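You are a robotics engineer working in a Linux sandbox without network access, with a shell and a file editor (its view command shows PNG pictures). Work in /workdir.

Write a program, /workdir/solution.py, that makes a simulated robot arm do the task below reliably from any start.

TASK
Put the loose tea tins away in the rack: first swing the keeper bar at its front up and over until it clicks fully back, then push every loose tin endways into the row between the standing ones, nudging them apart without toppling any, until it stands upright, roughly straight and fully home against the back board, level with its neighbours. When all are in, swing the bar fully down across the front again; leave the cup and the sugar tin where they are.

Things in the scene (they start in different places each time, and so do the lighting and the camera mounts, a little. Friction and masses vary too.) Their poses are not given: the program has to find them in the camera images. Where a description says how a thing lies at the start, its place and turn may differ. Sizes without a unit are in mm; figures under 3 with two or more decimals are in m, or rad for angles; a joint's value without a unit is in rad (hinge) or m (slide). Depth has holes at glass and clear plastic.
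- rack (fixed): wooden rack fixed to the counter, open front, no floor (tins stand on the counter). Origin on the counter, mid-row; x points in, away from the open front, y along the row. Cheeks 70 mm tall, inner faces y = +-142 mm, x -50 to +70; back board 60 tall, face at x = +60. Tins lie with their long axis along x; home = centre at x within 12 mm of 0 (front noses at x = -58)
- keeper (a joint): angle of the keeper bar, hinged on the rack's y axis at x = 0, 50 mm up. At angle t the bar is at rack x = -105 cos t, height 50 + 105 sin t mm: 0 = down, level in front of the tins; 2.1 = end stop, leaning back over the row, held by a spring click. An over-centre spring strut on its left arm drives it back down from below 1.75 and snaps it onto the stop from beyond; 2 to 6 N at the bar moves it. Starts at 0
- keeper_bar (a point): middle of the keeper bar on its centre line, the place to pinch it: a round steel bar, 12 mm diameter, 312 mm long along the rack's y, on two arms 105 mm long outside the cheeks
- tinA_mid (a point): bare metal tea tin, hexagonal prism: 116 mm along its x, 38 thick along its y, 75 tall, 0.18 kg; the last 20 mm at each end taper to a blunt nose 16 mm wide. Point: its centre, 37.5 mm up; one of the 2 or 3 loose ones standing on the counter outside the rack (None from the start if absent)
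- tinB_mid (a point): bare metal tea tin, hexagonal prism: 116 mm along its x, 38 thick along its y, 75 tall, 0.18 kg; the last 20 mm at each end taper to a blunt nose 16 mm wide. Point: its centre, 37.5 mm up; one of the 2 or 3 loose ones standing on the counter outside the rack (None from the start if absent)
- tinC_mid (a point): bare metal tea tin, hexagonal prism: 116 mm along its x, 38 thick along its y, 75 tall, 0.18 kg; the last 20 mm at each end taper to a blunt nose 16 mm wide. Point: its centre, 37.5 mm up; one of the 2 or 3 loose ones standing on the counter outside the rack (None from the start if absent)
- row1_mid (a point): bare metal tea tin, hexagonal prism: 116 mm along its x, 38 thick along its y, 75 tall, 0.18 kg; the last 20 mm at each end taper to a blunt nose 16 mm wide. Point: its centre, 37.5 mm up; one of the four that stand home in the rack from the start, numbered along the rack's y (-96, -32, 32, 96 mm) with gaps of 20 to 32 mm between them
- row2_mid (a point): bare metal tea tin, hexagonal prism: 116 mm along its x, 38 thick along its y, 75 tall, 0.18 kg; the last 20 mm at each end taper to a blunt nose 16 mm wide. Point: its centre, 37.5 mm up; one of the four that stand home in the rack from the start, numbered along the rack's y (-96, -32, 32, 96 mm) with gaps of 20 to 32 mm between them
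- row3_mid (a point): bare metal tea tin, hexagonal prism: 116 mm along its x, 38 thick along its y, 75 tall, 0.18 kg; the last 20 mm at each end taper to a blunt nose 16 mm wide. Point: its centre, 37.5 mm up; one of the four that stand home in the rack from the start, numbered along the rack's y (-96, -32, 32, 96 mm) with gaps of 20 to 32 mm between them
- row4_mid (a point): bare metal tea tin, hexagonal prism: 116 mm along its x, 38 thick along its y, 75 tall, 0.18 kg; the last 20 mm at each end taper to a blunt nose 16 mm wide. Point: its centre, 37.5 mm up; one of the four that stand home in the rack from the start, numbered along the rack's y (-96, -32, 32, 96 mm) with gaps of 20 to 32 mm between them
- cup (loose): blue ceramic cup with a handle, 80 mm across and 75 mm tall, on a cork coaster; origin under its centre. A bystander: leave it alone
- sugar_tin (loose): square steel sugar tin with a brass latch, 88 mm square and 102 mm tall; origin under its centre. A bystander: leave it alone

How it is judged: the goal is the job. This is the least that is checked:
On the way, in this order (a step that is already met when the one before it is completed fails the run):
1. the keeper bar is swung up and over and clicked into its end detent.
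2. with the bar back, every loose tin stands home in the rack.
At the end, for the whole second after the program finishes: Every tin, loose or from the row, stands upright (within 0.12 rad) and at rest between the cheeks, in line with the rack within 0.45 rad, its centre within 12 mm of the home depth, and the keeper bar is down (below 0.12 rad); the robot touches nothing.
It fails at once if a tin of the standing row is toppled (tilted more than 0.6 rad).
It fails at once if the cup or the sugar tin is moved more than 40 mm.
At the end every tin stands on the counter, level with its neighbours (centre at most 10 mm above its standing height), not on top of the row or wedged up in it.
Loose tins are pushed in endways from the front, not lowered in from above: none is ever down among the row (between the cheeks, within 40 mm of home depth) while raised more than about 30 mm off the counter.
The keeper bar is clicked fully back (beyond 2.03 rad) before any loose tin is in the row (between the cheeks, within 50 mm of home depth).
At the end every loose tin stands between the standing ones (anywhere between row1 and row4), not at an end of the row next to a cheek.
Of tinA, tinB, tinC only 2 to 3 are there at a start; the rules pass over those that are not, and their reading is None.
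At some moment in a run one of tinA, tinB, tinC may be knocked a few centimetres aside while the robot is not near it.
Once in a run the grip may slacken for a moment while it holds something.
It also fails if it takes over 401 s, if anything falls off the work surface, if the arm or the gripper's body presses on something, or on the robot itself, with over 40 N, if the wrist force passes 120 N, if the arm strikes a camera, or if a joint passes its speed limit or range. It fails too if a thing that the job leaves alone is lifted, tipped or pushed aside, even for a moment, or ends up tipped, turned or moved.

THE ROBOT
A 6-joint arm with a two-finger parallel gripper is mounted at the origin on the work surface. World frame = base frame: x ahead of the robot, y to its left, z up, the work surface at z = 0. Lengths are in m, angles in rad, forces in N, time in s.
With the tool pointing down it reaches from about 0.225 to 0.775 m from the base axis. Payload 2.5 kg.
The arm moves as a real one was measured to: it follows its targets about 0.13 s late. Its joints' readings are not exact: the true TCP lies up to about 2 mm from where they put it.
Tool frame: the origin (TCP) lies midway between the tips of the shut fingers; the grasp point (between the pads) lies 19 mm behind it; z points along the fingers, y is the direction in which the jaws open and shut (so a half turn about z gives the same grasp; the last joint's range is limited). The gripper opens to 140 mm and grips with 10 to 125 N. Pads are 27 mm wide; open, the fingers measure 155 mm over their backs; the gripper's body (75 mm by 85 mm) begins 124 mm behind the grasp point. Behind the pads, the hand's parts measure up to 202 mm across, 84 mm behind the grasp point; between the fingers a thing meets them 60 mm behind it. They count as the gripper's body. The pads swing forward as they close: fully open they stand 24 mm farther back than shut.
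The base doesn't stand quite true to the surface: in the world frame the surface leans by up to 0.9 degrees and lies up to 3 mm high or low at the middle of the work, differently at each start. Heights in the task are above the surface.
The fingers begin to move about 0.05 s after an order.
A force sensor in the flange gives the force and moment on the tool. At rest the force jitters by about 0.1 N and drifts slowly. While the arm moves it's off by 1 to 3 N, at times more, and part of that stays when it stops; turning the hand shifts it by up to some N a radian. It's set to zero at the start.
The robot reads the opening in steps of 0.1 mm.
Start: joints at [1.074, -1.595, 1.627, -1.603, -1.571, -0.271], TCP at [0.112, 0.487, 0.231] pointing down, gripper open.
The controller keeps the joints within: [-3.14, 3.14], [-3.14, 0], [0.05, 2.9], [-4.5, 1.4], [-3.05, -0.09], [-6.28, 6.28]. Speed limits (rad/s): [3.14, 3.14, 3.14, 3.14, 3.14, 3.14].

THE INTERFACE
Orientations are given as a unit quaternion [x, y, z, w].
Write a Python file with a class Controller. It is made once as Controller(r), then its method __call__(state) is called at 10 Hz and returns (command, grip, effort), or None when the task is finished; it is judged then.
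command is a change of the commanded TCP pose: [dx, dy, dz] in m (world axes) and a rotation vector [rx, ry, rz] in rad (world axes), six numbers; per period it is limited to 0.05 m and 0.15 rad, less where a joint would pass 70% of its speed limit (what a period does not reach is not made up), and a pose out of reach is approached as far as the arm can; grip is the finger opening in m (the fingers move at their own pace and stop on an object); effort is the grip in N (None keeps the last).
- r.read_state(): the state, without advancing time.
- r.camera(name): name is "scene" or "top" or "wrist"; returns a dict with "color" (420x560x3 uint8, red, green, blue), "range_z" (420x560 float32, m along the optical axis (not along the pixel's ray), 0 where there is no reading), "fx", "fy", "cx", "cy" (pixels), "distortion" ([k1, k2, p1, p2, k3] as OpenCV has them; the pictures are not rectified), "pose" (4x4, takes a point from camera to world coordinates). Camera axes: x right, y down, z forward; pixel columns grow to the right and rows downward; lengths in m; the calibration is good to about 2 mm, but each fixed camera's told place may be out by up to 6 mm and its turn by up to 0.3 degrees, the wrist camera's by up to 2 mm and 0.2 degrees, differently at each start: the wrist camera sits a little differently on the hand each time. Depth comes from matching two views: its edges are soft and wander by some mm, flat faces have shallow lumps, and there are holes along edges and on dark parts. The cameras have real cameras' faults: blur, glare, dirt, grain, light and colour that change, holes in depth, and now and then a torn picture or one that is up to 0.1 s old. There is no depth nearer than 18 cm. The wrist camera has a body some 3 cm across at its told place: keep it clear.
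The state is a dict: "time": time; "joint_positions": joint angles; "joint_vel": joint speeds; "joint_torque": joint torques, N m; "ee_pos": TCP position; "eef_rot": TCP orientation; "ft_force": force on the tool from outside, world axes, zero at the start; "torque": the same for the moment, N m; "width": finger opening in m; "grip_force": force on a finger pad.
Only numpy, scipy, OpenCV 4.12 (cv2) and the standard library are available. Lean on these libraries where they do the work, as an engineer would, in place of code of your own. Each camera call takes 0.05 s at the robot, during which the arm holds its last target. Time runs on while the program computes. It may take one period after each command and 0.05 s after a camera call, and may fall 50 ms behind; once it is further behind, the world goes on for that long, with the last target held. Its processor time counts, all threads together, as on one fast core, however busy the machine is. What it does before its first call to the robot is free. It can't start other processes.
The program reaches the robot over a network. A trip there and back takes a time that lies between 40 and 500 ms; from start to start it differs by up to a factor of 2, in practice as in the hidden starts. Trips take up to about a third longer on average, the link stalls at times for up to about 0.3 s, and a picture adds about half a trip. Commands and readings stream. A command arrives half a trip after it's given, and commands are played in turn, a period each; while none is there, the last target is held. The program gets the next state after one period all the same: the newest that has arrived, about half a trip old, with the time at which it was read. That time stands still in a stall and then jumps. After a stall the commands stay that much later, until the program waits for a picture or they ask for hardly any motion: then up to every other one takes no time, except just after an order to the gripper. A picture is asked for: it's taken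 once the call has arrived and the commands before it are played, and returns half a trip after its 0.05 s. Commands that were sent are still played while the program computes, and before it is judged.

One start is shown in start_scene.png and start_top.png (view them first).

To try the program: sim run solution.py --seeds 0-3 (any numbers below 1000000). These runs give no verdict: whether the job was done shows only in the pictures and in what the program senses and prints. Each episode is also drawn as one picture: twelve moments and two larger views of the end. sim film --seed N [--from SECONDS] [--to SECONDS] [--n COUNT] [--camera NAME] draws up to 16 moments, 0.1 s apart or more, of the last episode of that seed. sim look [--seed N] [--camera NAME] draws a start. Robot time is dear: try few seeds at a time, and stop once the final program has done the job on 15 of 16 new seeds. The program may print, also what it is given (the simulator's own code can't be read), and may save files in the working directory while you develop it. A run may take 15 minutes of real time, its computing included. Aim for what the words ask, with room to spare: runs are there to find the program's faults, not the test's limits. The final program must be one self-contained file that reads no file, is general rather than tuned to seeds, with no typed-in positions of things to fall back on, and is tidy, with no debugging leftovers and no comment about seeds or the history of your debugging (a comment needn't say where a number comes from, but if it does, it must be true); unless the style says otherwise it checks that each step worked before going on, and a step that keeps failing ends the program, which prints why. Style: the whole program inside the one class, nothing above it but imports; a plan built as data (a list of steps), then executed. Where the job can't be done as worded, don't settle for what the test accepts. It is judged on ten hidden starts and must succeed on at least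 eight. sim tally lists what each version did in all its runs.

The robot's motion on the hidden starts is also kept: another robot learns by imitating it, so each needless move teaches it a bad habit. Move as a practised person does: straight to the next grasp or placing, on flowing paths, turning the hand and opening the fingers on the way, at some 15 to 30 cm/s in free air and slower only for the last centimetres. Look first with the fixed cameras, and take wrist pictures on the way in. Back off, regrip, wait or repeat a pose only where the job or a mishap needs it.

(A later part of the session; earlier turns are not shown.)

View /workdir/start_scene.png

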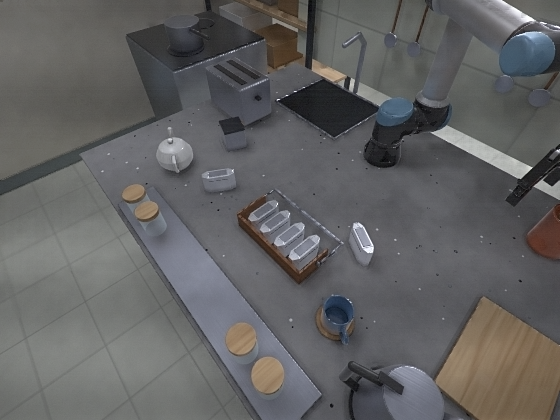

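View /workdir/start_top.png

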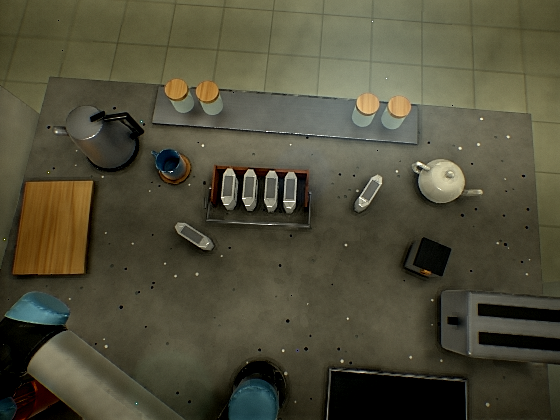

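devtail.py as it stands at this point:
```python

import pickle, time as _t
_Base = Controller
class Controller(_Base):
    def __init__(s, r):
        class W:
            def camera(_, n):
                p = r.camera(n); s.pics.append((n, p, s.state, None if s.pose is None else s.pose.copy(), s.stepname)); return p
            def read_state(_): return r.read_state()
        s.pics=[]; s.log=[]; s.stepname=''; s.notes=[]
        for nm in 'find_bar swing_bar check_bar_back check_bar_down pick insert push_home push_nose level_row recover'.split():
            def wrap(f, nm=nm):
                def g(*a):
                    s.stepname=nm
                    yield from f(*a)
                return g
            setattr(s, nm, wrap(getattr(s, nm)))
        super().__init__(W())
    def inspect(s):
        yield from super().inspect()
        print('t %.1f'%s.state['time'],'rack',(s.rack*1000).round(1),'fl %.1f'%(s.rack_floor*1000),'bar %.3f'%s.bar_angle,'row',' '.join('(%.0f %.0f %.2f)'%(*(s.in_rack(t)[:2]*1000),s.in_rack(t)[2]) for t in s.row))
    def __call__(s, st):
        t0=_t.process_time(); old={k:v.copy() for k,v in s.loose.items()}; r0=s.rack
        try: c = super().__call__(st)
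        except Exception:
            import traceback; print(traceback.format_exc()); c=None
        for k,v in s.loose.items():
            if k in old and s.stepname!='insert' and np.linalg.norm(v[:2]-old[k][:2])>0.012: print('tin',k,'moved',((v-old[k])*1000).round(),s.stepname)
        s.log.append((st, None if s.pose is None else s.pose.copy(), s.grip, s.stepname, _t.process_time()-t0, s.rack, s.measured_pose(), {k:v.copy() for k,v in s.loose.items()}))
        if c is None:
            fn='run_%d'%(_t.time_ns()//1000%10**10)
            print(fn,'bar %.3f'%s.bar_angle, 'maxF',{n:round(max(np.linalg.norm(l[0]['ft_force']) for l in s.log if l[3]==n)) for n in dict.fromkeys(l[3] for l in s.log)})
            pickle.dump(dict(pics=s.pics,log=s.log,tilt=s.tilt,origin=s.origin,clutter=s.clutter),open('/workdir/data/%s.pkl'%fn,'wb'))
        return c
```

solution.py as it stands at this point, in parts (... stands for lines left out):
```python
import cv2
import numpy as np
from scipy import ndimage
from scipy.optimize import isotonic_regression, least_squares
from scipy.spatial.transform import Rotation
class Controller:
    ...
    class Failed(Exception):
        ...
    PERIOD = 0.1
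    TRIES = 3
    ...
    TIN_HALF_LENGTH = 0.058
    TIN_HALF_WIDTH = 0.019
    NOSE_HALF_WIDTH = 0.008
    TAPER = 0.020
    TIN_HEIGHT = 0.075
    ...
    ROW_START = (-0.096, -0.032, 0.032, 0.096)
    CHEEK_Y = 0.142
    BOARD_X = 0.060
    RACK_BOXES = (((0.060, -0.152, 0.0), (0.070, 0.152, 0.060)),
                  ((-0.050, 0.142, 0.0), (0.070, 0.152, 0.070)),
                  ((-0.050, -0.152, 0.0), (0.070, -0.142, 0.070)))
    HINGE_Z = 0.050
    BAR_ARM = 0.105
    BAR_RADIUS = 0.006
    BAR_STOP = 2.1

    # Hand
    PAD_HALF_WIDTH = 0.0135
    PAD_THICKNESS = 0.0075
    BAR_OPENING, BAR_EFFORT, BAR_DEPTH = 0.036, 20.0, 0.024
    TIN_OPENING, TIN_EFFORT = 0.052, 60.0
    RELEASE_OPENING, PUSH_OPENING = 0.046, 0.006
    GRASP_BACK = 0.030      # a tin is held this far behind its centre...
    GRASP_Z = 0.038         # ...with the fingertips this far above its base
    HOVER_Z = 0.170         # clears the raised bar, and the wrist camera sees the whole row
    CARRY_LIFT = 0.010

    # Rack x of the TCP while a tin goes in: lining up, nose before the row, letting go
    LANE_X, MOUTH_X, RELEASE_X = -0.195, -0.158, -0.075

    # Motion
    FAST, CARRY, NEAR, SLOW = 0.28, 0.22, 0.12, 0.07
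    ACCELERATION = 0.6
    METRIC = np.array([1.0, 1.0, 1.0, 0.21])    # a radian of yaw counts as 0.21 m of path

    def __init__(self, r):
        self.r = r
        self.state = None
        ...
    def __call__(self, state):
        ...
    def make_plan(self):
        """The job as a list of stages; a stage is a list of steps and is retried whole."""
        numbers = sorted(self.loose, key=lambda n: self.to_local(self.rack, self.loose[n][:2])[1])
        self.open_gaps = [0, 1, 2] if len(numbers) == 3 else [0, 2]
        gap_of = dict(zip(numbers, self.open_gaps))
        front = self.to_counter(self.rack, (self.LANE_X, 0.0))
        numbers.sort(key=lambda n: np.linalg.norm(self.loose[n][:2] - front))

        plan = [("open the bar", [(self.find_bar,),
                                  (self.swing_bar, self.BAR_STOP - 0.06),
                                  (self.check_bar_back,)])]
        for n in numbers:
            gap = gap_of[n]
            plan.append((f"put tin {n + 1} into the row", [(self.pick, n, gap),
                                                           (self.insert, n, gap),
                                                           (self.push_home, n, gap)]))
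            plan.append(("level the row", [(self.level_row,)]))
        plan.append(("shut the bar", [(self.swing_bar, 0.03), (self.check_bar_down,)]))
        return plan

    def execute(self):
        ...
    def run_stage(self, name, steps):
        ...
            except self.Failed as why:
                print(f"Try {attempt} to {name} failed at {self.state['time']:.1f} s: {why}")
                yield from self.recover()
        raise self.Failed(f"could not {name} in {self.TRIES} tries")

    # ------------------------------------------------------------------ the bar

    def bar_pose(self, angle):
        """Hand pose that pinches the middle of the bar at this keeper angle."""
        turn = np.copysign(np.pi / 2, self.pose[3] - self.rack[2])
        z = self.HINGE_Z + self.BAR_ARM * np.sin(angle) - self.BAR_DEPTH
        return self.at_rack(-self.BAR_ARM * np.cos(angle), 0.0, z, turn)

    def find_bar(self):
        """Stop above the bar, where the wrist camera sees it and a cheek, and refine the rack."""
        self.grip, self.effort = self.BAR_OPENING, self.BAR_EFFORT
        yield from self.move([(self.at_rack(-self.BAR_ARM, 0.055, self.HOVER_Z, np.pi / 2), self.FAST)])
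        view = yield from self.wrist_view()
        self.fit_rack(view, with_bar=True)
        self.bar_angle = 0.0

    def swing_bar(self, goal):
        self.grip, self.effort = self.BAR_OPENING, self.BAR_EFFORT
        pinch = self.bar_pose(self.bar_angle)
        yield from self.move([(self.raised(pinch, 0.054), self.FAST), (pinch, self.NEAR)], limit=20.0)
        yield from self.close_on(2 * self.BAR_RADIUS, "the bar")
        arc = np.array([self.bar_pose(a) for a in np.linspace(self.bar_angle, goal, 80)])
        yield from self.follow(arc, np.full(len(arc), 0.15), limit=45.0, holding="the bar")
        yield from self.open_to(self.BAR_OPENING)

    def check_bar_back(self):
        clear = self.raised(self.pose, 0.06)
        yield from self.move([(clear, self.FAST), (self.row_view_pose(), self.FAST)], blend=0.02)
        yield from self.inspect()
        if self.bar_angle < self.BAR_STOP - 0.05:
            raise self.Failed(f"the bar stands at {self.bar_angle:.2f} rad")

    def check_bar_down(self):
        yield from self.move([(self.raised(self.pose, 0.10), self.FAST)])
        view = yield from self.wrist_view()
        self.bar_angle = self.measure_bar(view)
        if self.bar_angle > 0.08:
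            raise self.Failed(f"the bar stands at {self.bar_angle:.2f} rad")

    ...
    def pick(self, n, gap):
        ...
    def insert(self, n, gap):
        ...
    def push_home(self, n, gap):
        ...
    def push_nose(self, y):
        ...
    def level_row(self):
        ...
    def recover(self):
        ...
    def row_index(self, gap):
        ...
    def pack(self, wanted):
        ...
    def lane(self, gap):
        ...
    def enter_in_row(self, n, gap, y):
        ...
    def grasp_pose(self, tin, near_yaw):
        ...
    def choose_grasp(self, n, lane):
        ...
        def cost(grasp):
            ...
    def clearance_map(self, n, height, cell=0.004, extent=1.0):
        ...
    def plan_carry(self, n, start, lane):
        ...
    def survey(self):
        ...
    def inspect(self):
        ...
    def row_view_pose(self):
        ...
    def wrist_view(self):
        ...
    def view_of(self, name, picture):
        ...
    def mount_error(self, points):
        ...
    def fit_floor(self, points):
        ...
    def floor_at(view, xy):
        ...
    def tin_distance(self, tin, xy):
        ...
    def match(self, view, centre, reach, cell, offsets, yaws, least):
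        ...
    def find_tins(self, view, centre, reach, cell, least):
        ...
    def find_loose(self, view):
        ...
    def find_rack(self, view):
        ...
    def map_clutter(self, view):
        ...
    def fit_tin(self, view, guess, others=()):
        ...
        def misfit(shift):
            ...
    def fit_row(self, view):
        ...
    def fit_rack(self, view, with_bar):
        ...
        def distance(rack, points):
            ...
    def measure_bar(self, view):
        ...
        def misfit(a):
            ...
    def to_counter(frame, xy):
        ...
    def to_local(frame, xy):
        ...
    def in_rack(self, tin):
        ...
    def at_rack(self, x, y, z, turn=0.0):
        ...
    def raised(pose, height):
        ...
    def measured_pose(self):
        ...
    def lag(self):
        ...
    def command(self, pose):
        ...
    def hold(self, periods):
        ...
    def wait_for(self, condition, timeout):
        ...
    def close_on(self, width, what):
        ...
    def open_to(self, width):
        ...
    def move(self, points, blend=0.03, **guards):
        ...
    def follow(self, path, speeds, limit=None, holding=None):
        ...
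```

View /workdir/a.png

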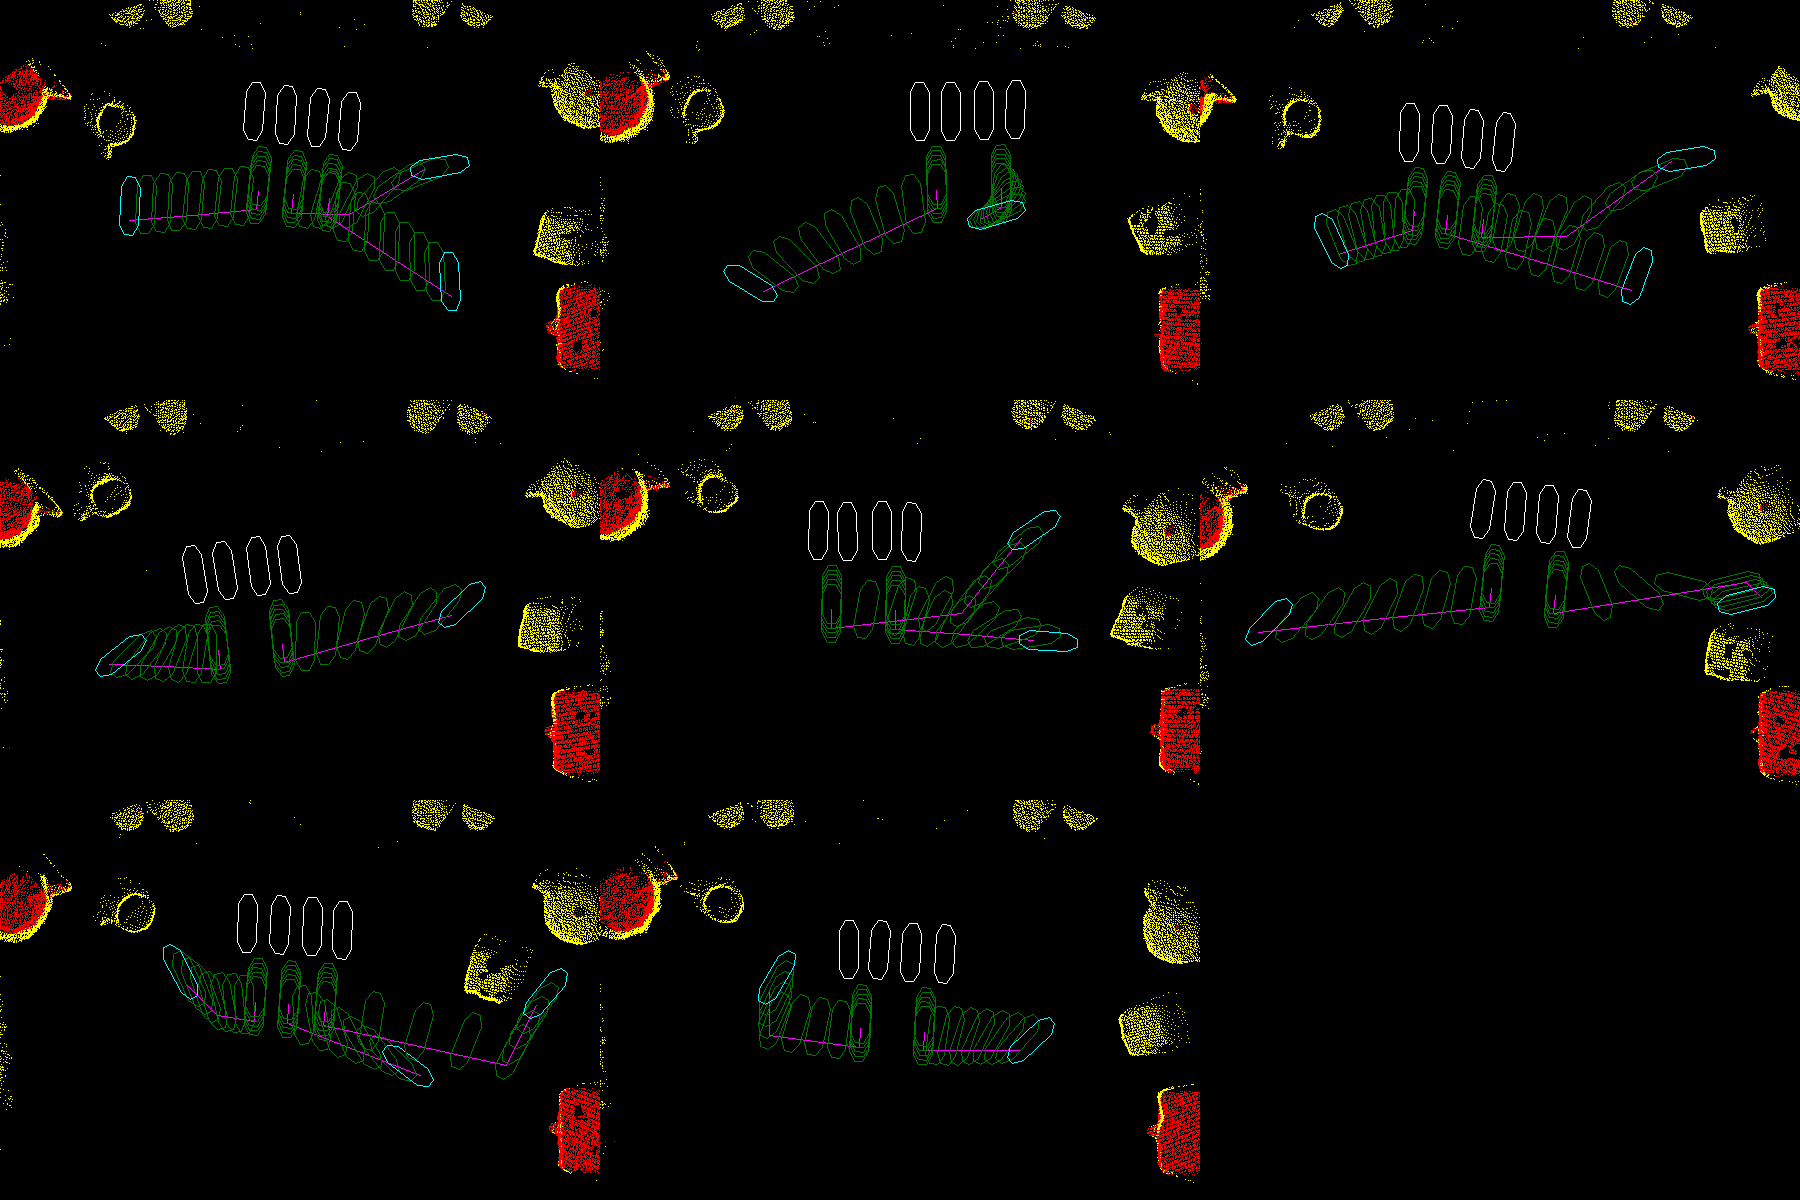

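```bash
cd /workdir; cat solution.py devtail.py > dev.py; time sim run dev.py --seeds 0-1
```

```text
seed 0: ran (29.3 s, 0.79 s of it while the program computed)
  peaks (forces smoothed over 0.04 s; joint_speed as a share of its limit): {'wrist_N': 94.73, 'joint_speed': 0.42}
  printed:
    Try 1 to open the bar failed at 6.6 s: the hand met more than 45 N
    t 9.4 rack [ 621.9   86.6 -113.6] fl -1.8 bar -0.004 row (1 -93 0.00) (-1 -28 -0.02) (1 30 -0.01) (0 96 -0.00)
    Try 2 to open the bar failed at 15.3 s: the hand met more than 45 N
    t 18.2 rack [ 621.7   86.5 -112.4] fl -1.7 bar -0.004 row (0 -93 -0.01) (-0 -28 -0.01) (1 30 -0.00) (1 96 -0.00)
    Try 3 to open the bar failed at 24.1 s: the hand met more than 45 N
    t 27.2 rack [ 622.1   86.9 -114.8] fl -1.8 bar -0.004 row (0 -93 0.01) (0 -28 -0.00) (1 30 -0.00) (1 96 0.00)
    Stopped: could not open the bar in 3 tries
    run_7192178174 bar -0.004 maxF {'find_bar': 8, 'swing_bar': 74, 'recover': 97}
seed 1: ran (29.56 s, 0.71 s of it while the program computed)
  peaks (forces smoothed over 0.04 s; joint_speed as a share of its limit): {'wrist_N': 103.22, 'joint_speed': 0.41}
  printed:
    Try 1 to open the bar failed at 6.5 s: the hand met more than 45 N
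    t 9.5 rack [569.1 110.2 109.5] fl -0.7 bar -0.003 row (0 -95 -0.00) (1 -33 0.00) (1 34 0.01) (1 95 0.00)
    Try 2 to open the bar failed at 15.4 s: the hand met more than 45 N
    t 18.5 rack [569.2 110.3 111.1] fl -0.7 bar -0.003 row (-1 -95 -0.00) (0 -33 0.00) (1 34 -0.00) (1 95 0.00)
    Try 3 to open the bar failed at 24.4 s: the hand met more than 45 N
    t 27.4 rack [569.  110.5 108.2] fl -0.7 bar -0.003 row (-0 -95 -0.00) (1 -33 -0.00) (0 34 -0.01) (0 95 0.00)
    Stopped: could not open the bar in 3 tries
    run_7195781996 bar -0.003 maxF {'find_bar': 5, 'swing_bar': 65, 'recover': 108}
seed 0 drawn, picture: /workdir/pics/film_12_0.png
seed 1 drawn, picture: /workdir/pics/film_12_1.png
2 run

real	0m30.022s
user	0m0.019s
sys	0m0.004s
```

```bash
cd /workdir; cat > lg.py <<'E'
import pickle,sys,numpy as np
from solution import Controller as C
np.set_printoptions(precision=1,suppress=True,linewidth=200,floatmode='fixed')
d=pickle.load(open('data/%s.pkl'%sys.argv[1],'rb'));a,b=map(float,sys.argv[2:4])
for st,p,g,n,cpu,rack,m,_ in d['log']:
    if a<=st['time']<=b:
        L=lambda p:np.r_[C.to_local(rack,p[:2])*1000,p[2]*1000,np.degrees(p[3]-rack[2])]
        F=st['ft_force'];print('%.2f'%st['time'],n[:9],L(p),L(m),'F',np.r_[C.to_local((0,0,rack[2]),F[:2]),F[2]],'g %.0f w %.1f gf %.0f'%(g*1000,st['width']*1000,st['grip_force']),'cpu %.2f'%cpu if cpu>.03 else '')
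E
python3 lg.py run_7192178174 3 8;python3 lg.py run_7195781996 4.5 7.5
```

```text
3.03 find_bar [-110.4   58.5  170.6   89.9] [-163.2   93.2  176.6   89.1] F [ 0.3 -0.6  1.5] g 36 w 36.1 gf 0 
3.14 find_bar [-105.0   55.0  170.0   90.0] [-141.2   78.8  174.1   89.4] F [-0.3 -0.5  0.1] g 36 w 36.1 gf 0 
3.22 find_bar [-105.0   55.0  170.0   90.0] [-129.0   70.8  172.6   89.6] F [-0.6 -1.1  0.7] g 36 w 36.1 gf 0 
3.34 find_bar [-105.0   55.0  170.0   90.0] [-115.6   61.9  171.1   89.8] F [-0.5 -0.7 -0.5] g 36 w 36.1 gf 0 
3.43 find_bar [-105.0   55.0  170.0   90.0] [-109.7   58.1  170.5   89.9] F [-1.0  0.1  0.3] g 36 w 36.1 gf 0 
3.52 swing_bar [-100.0   50.9  167.6   90.4] [-101.1   53.0  170.1   90.4] F [-0.4  0.4 -0.6] g 36 w 36.1 gf 0 cpu 0.06
3.91 swing_bar [-100.3   47.0  160.9   90.4] [-99.8  52.2 170.0  90.4] F [-1.1  0.6 -0.6] g 36 w 36.1 gf 0 
4.01 swing_bar [-101.0   40.5  149.5   90.3] [-99.8  52.2 170.0  90.4] F [-1.1  0.8 -0.2] g 36 w 36.1 gf 0 
4.11 swing_bar [-101.9   31.5  133.5   90.3] [-99.9  51.5 168.8  90.4] F [-0.8  0.6  0.3] g 36 w 36.1 gf 0 
4.21 swing_bar [-103.0   19.8  113.0   90.2] [-100.0   49.4  165.1   90.4] F [-0.2  0.4  0.5] g 36 w 36.1 gf 0 
4.31 swing_bar [-104.2    8.3   91.1   90.1] [-100.3   45.2  157.8   90.4] F [-0.6  0.6 -0.3] g 36 w 36.1 gf 0 
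4.41 swing_bar [-104.8    2.3   72.4   90.0] [-100.9   38.4  145.7   90.3] F [-1.7  1.6  0.8] g 36 w 36.1 gf 0 
4.52 swing_bar [-105.0    0.2   57.6   90.0] [-101.8   28.0  127.3   90.2] F [-0.8  0.5 -0.1] g 36 w 36.1 gf 0 
4.60 swing_bar [-105.0   -0.0   45.9   90.0] [-102.6   18.7  110.5   90.2] F [-0.1  1.0  0.3] g 36 w 36.1 gf 0 
4.71 swing_bar [-105.0   -0.0   34.7   90.0] [-103.8    8.3   88.2   90.1] F [-1.0 -1.3  0.6] g 36 w 36.1 gf 0 
4.82 swing_bar [-105.0   -0.0   26.8   90.0] [-104.6    2.6   69.2   90.0] F [-0.5 -0.5 -0.8] g 36 w 36.1 gf 0 
4.91 swing_bar [-105.0   -0.0   24.2   90.0] [-104.9    0.7   56.2   90.0] F [ 0.1 -0.2 -0.2] g 36 w 36.1 gf 0 
5.01 swing_bar [-105.0   -0.0   24.2   90.0] [-104.9    0.1   44.1   90.0] F [-0.1 -0.4 -0.1] g 36 w 36.1 gf 0 
5.08 swing_bar [-105.0   -0.0   24.2   90.0] [-105.0    0.0   37.0   90.0] F [-0.6 -0.7 -1.0] g 0 w 36.1 gf 0 
5.22 swing_bar [-105.0   -0.0   24.2   90.0] [-105.2    0.0   27.1   90.0] F [-0.4 -0.6  0.2] g 0 w 36.1 gf 0 
5.31 swing_bar [-105.0   -0.0   24.2   90.0] [-105.1    0.0   24.8   90.0] F [-0.5 -0.1 -0.7] g 0 w 36.1 gf 0 
5.42 swing_bar [-105.0   -0.0   24.2   90.0] [-105.0    0.0   24.3   90.0] F [-0.8  0.4 -0.2] g 0 w 15.8 gf 0 
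5.52 swing_bar [-105.0   -0.0   27.2   90.0] [-105.2    0.0   24.3   90.0] F [-4.8 -0.5  5.1] g 0 w 10.9 gf 24 
5.62 swing_bar [-104.3   -0.0   35.9   90.0] [-105.2    0.0   24.3   90.0] F [-4.7 -0.3  5.4] g 0 w 10.9 gf 24 
5.71 swing_bar [-101.9    0.0   49.6   90.0] [-105.2    0.0   24.3   90.0] F [-4.4 -0.4  5.0] g 0 w 10.9 gf 24 
5.82 swing_bar [-97.3  -0.0  63.7  90.0] [-105.3   -0.0   25.2   90.0] F [-0.3  0.5 -4.1] g 0 w 10.9 gf 23 
5.89 swing_bar [-90.8   0.0  76.9  90.0] [-105.3   -0.0   28.4   90.0] F [-0.2 -0.4 -5.9] g 0 w 10.9 gf 23 
5.99 swing_bar [-82.5   0.0  89.2  90.0] [-104.6   -0.0   36.8   90.0] F [-2.7  1.3 -5.8] g 0 w 10.9 gf 23 
6.11 swing_bar [-72.5   0.0 100.1  90.0] [-101.9    0.0   51.3   90.0] F [-10.2  -0.1  -3.4] g 0 w 10.9 gf 23 
6.21 swing_bar [-61.1   0.0 109.6  90.0] [-97.7   0.0  64.7  90.0] F [-18.9  -1.8   0.9] g 0 w 10.7 gf 23 
6.31 swing_bar [-48.5  -0.0 117.3  90.0] [-91.7   0.1  77.6  90.0] F [-30.5  -2.7   8.7] g 0 w 10.7 gf 23 
6.39 swing_bar [-34.9  -0.0 123.2  90.0] [-85.5   0.1  87.6  90.0] F [-41.3  -3.6  20.3] g 0 w 10.7 gf 24 
6.51 swing_bar [-74.6   0.1 101.0  90.0] [-74.6   0.1 101.0  90.0] F [-59.5  -5.9  43.8] g 0 w 10.7 gf 29 
6.60 recover [-74.6   0.1 101.0  90.0] [-64.0   0.2 110.9  90.1] F [-67.7  -7.5  68.8] g 0 w 10.7 gf 34 
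6.71 recover [-74.6   0.1 101.0  90.0] [-47.3   0.3 120.5  90.0] F [-27.8  -1.9  47.6] g 23 w 10.7 gf 27 
6.80 recover [-74.6   0.1 101.0  90.0] [-49.4   0.4 118.4  90.0] F [-25.6  -1.1  52.3] g 23 w 10.7 gf 28 
6.89 recover [-74.6   0.1 103.8  90.0] [-67.5   0.4 106.3  90.1] F [-1.4  0.2 -0.7] g 23 w 10.7 gf 23 
7.00 recover [-74.6   0.1 112.2  90.0] [-73.7   0.2 101.8  90.1] F [-3.3  0.7 -2.0] g 23 w 22.3 gf 1 
7.12 recover [-74.6   0.1 123.8  90.0] [-74.7   0.2 101.0  90.1] F [-2.5  0.4 -1.5] g 23 w 22.8 gf 1 
7.21 recover [-74.6   0.1 135.4  90.0] [-75.0   0.1 101.8  90.0] F [-2.5  0.4 -1.8] g 23 w 22.8 gf 1 
7.31 recover [-74.6   0.1 147.0  90.0] [-75.0   0.1 106.1  90.0] F [-1.9  0.1 -2.3] g 23 w 22.8 gf 1 
7.41 recover [-74.6   0.1 158.6  90.0] [-75.0   0.1 114.7  90.0] F [-2.9  0.5 -1.8] g 23 w 22.8 gf 1 
7.48 recover [-74.5   0.1 170.8  89.5] [-74.6   0.1 123.0  90.0] F [-0.5  0.7 -0.4] g 23 w 22.8 gf 0 
7.60 recover [-74.2   0.1 178.0  87.3] [-74.5   0.1 136.4  90.0] F [-0.6  0.4 -0.9] g 23 w 22.8 gf 0 
7.71 recover [-73.5   0.1 179.1  83.2] [-74.5   0.1 149.0  90.0] F [-1.2  0.9 -0.6] g 23 w 22.8 gf 0 
7.82 recover [-72.6   0.1 178.4  77.6] [-74.5   0.1 161.8  89.8] F [-0.5  0.6 -0.3] g 23 w 22.8 gf 0 
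7.89 recover [-71.5   0.1 177.4  70.6] [-74.3   0.1 169.7  89.0] F [-0.1  0.9  0.6] g 23 w 22.8 gf 0 
8.00 recover [-70.3   0.1 176.5  63.2] [-73.8   0.2 176.7  86.3] F [-1.1 -0.0  0.5] g 23 w 22.8 gf 0 
4.53 swing_bar [-105.0    0.0   47.3   90.0] [-106.8   27.1  120.3   89.9] F [3.0 1.8 0.8] g 36 w 36.1 gf 0 
4.62 swing_bar [-105.0    0.0   36.1   90.0] [-105.9   15.6  101.6   89.9] F [1.7 0.3 0.3] g 36 w 36.1 gf 0 
4.74 swing_bar [-105.0    0.0   28.1   90.0] [-105.2    5.0   77.9   90.0] F [ 2.3  0.4 -0.2] g 36 w 36.1 gf 0 
4.83 swing_bar [-105.0    0.0   25.4   90.0] [-105.0    1.7   64.6   90.0] F [ 1.4  1.1 -0.7] g 36 w 36.1 gf 0 
4.93 swing_bar [-105.0    0.0   25.4   90.0] [-105.0    0.3   50.5   90.0] F [ 0.6  0.8 -0.1] g 36 w 36.1 gf 0 
5.03 swing_bar [-105.0    0.0   25.4   90.0] [-105.0    0.1   39.2   90.0] F [0.8 0.7 0.4] g 0 w 36.1 gf 0 
5.12 swing_bar [-105.0    0.0   25.4   90.0] [-105.1    0.0   31.4   90.0] F [1.6 0.7 0.1] g 0 w 36.1 gf 0 
5.22 swing_bar [-105.0    0.0   25.4   90.0] [-105.1    0.0   27.2   90.0] F [ 1.4  1.5 -0.2] g 0 w 36.1 gf 0 
5.33 swing_bar [-105.0    0.0   25.4   90.0] [-105.1    0.0   25.7   90.0] F [0.9 1.2 0.4] g 0 w 30.1 gf 0 
5.42 swing_bar [-105.0   -0.0   28.3   90.0] [-105.2   -0.0   25.5   90.0] F [-4.7  1.3  8.0] g 0 w 10.9 gf 24 
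5.53 swing_bar [-104.3   -0.0   37.1   90.0] [-105.2    0.0   25.5   90.0] F [-3.5  1.2  7.2] g 0 w 10.9 gf 24 
5.63 swing_bar [-101.9   -0.0   50.8   90.0] [-105.2   -0.0   25.5   90.0] F [-3.4  1.4  6.9] g 0 w 10.9 gf 24 
5.73 swing_bar [-97.3  -0.0  64.9  90.0] [-105.3    0.0   25.7   90.0] F [ 0.6  0.9 -3.1] g 0 w 10.9 gf 23 
5.83 swing_bar [-90.8  -0.0  78.1  90.0] [-105.4    0.1   28.2   90.0] F [ 1.4  0.6 -5.4] g 0 w 10.9 gf 23 
5.92 swing_bar [-82.5  -0.0  90.4  90.0] [-105.0    0.1   34.6   90.0] F [-0.9  1.8 -7.4] g 0 w 10.9 gf 23 
6.04 swing_bar [-72.5   0.0 101.3  90.0] [-102.9    0.1   48.2   90.0] F [-6.3  0.6 -4.0] g 0 w 10.9 gf 22 
6.14 swing_bar [-61.1   0.0 110.8  90.0] [-99.2   0.2  61.5  90.0] F [-13.6   2.1  -0.8] g 0 w 10.9 gf 22 
6.23 swing_bar [-48.5   0.0 118.5  90.0] [-94.3   0.2  73.5  90.0] F [-22.8   2.8   5.2] g 0 w 10.7 gf 23 
6.33 swing_bar [-34.9  -0.0 124.4  90.0] [-88.0   0.2  84.8  90.0] F [-34.7   1.9  14.8] g 0 w 10.7 gf 24 
6.44 swing_bar [-75.2  -0.1  98.3  90.0] [-77.9   0.2  98.3  90.0] F [-51.1   2.9  38.1] g 0 w 10.7 gf 27 
6.53 recover [-75.2  -0.1  98.3  90.0] [-68.1   0.2 108.2  90.0] F [-64.4   3.7  62.6] g 0 w 10.7 gf 34 
6.60 recover [-75.2  -0.1  98.3  90.0] [-59.8   0.2 115.1  90.0] F [-69.4   4.4  82.4] g 23 w 10.9 gf 37 
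6.74 recover [-75.2  -0.1  98.3  90.0] [-45.4  -0.1 121.5  90.0] F [-22.7   4.7  61.9] g 23 w 10.9 gf 28 
6.84 recover [-75.2  -0.1 101.2  90.0] [-66.7  -0.1 106.5  90.0] F [-22.1   1.4  18.1] g 23 w 10.9 gf 26 
6.93 recover [-75.2  -0.1 109.8  90.0] [-73.3   0.0 100.3  90.0] F [-0.8  1.5 -2.1] g 23 w 18.8 gf 2 
7.03 recover [-75.2  -0.1 121.4  90.0] [-75.0  -0.0  98.7  90.0] F [-0.3  1.0 -1.0] g 23 w 22.8 gf 1 
7.11 recover [-75.2  -0.1 133.1  90.0] [-75.4  -0.0  98.4  90.0] F [-0.1  1.2 -1.3] g 23 w 22.8 gf 1 
7.22 recover [-75.2  -0.1 144.9  90.0] [-75.6  -0.0 100.8  90.0] F [-0.5  0.3 -2.7] g 23 w 22.8 gf 1 
7.31 recover [-75.2  -0.1 156.6  90.0] [-75.6   0.0 106.1  90.0] F [-1.1  0.7 -1.7] g 23 w 22.8 gf 1 
7.44 recover [-75.1  -0.1 169.1  89.6] [-75.4  -0.0 119.6  90.0] F [0.6 1.5 0.2] g 23 w 22.8 gf 0
```

```bash
cd /workdir; python3 - <<'E'
s=open('solution.py').read()
a=s.index('    def bar_pose(');b=s.index('    def find_bar(')
s=s[:a]+'''    def bar_pose(self, angle, depth):
        """Hand pose with the middle of the bar, at this keeper angle, this deep between the fingers."""
        turn = np.copysign(np.pi / 2, self.pose[3] - self.rack[2])
        z = self.HINGE_Z + self.BAR_ARM * np.sin(angle) - depth
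        return self.at_rack(-self.BAR_ARM * np.cos(angle), 0.0, z, turn)

'''+s[b:]
a=s.index('    def swing_bar(');b=s.index('    def check_bar_back(')
s=s[:a]+'''    def straddle_bar(self):
        self.grip, self.effort = self.BAR_OPENING, self.BAR_EFFORT
        pose = self.bar_pose(self.bar_angle, self.BAR_DEPTH)
        yield from self.move([(self.raised(pose, self.BAR_DEPTH + 0.028), self.FAST), (pose, self.NEAR)],
                             blend=0.02, limit=20.0)

    def raise_bar(self):
        """Lift the bar in a pinch, then ease the fingers and guide it over.

        Pinched all the way, the turning bar would roll along one pad and jam against its
        hinge. Held loosely, by a hand that climbs a little faster than it, it slides freely.
        """
        yield from self.close_on(2 * self.BAR_RADIUS, "the bar")
        angles = np.linspace(self.bar_angle, self.BAR_STOP - 0.05, 80)
        climb = np.interp(angles, (0.0, 0.3, 0.9, 1.3), (0.0, 0.001, 0.012, 0.015))
        arc = np.array([self.bar_pose(a, self.BAR_DEPTH - c) for a, c in zip(angles, climb)])
        ease_z = self.bar_pose(0.42, self.BAR_DEPTH)[2]
        for command in self.follow(arc, np.full(len(arc), self.SWING), limit=45.0, holding="the bar"):
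            yield command
            if self.pose[2] > ease_z - self.SWING * self.PERIOD:
                self.grip = self.BAR_LOOSE
        yield from self.open_to(self.BAR_OPENING)

    def lower_bar(self):
        """Guide the bar down between loosely shut fingers; its spring keeps it on the front one."""
        yield from self.hold(1)
        self.grip = self.BAR_LOOSE
        yield from self.hold(1)
        arc = np.array([self.bar_pose(a, self.BAR_DEPTH) for a in np.linspace(self.bar_angle, 0.05, 80)])
        yield from self.follow(arc, np.full(len(arc), self.SWING), limit=45.0)
        yield from self.open_to(self.BAR_OPENING)

'''+s[b:]
s=s.replace('''[(self.find_bar,),
                                  (self.swing_bar, self.BAR_STOP - 0.06),
                                  (self.check_bar_back,)])]''','''[(self.find_bar,), (self.straddle_bar,),
                                  (self.raise_bar,), (self.check_bar_back,)])]''')
s=s.replace("[(self.swing_bar, 0.03), (self.check_bar_down,)]","[(self.straddle_bar,), (self.lower_bar,), (self.check_bar_down,)]")
s=s.replace("BAR_OPENING, BAR_EFFORT, BAR_DEPTH = 0.036, 20.0, 0.024","BAR_OPENING, BAR_LOOSE, BAR_EFFORT, BAR_DEPTH = 0.032, 0.014, 15.0, 0.034")
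s=s.replace("FAST, CARRY, NEAR, SLOW = 0.28, 0.22, 0.12, 0.07","FAST, CARRY, SWING, NEAR, SLOW = 0.28, 0.22, 0.15, 0.12, 0.07")
s=s.replace("self.raised(self.pose, 0.10)","self.raised(self.pose, 0.11)")
open('solution.py','w').write(s)
E
sed -i 's/find_bar swing_bar/find_bar straddle_bar raise_bar lower_bar/' devtail.py; cat solution.py devtail.py > dev.py; time sim run dev.py --seeds 0-1
```

```text
seed 0: ran (55.73 s, 1.1 s of it while the program computed)
  peaks (forces smoothed over 0.04 s; joint_speed as a share of its limit): {'wrist_N': 33.0, 'joint_speed': 0.4}
  printed:
    t 10.1 rack [ 623.9   87.1 -111.6] fl -1.8 bar 2.084 row (-2 -93 -0.00) (-1 -28 0.01) (-1 29 0.01) (-1 96 -0.01)
    t 21.4 rack [ 623.5   87.  -110.3] fl -1.8 bar 2.086 row (-1 -92 0.00) (-2 -29 -0.02) (-1 30 -0.00) (-0 72 -0.15) (1 114 -0.24)
    t 34.7 rack [ 622.4   86.8 -113.1] fl -1.8 bar 2.089 row (-0 -92 0.00) (1 -44 0.05) (1 -2 -0.11) (1 38 -0.20) (1 77 -0.21) (1 115 -0.21)
    t 48.0 rack [ 625.2   86.5 -110.9] fl -1.7 bar 2.071 row (-2 -122 0.01) (-1 -79 -0.11) (-2 -39 -0.20) (-3 0 -0.20) (-2 39 -0.20) (-1 78 -0.21) (-2 116 -0.21)
    Done: the tins are in the row and the bar is down.
    run_7375458665 bar 0.000 maxF {'find_bar': 2, 'straddle_bar': 11, 'raise_bar': 8, 'check_bar_back': 7, 'pick': 11, 'insert': 24, 'push_home': 13, 'push_nose': 28, 'lower_bar': 24, 'check_bar_down': 23}
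seed 1: ran (43.48 s, 0.74 s of it while the program computed)
  peaks (forces smoothed over 0.04 s; joint_speed as a share of its limit): {'wrist_N': 14.67, 'joint_speed': 0.4}
  printed:
    t 10.1 rack [565.3 109.7 114.1] fl -0.7 bar 2.119 row (3 -95 -0.00) (5 -33 0.00) (5 34 -0.01) (5 95 -0.01)
    t 22.5 rack [567.1 110.4 105.9] fl -0.7 bar 2.109 row (2 -95 0.00) (2 -34 0.01) (4 26 0.09) (1 66 0.04) (4 106 -0.06)
    tin 1 moved [  8. -11.  45.] pick
    t 35.6 rack [570.1 110.7 113.5] fl -0.7 bar 2.090 row (1 -101 0.09) (0 -61 0.02) (0 -19 -0.07) (1 25 0.09) (-1 65 0.01) (1 105 -0.06)
    Done: the tins are in the row and the bar is down.
    run_7349013064 bar -0.002 maxF {'find_bar': 3, 'straddle_bar': 8, 'raise_bar': 12, 'check_bar_back': 4, 'pick': 8, 'insert': 18, 'push_home': 5, 'push_nose': 9, 'lower_bar': 10, 'check_bar_down': 11}
seed 0 drawn, picture: /workdir/pics/film_14_0.png
seed 1 drawn, picture: /workdir/pics/film_14_1.png
2 run

real	1m37.159s
user	0m0.032s
sys	0m0.003s
```

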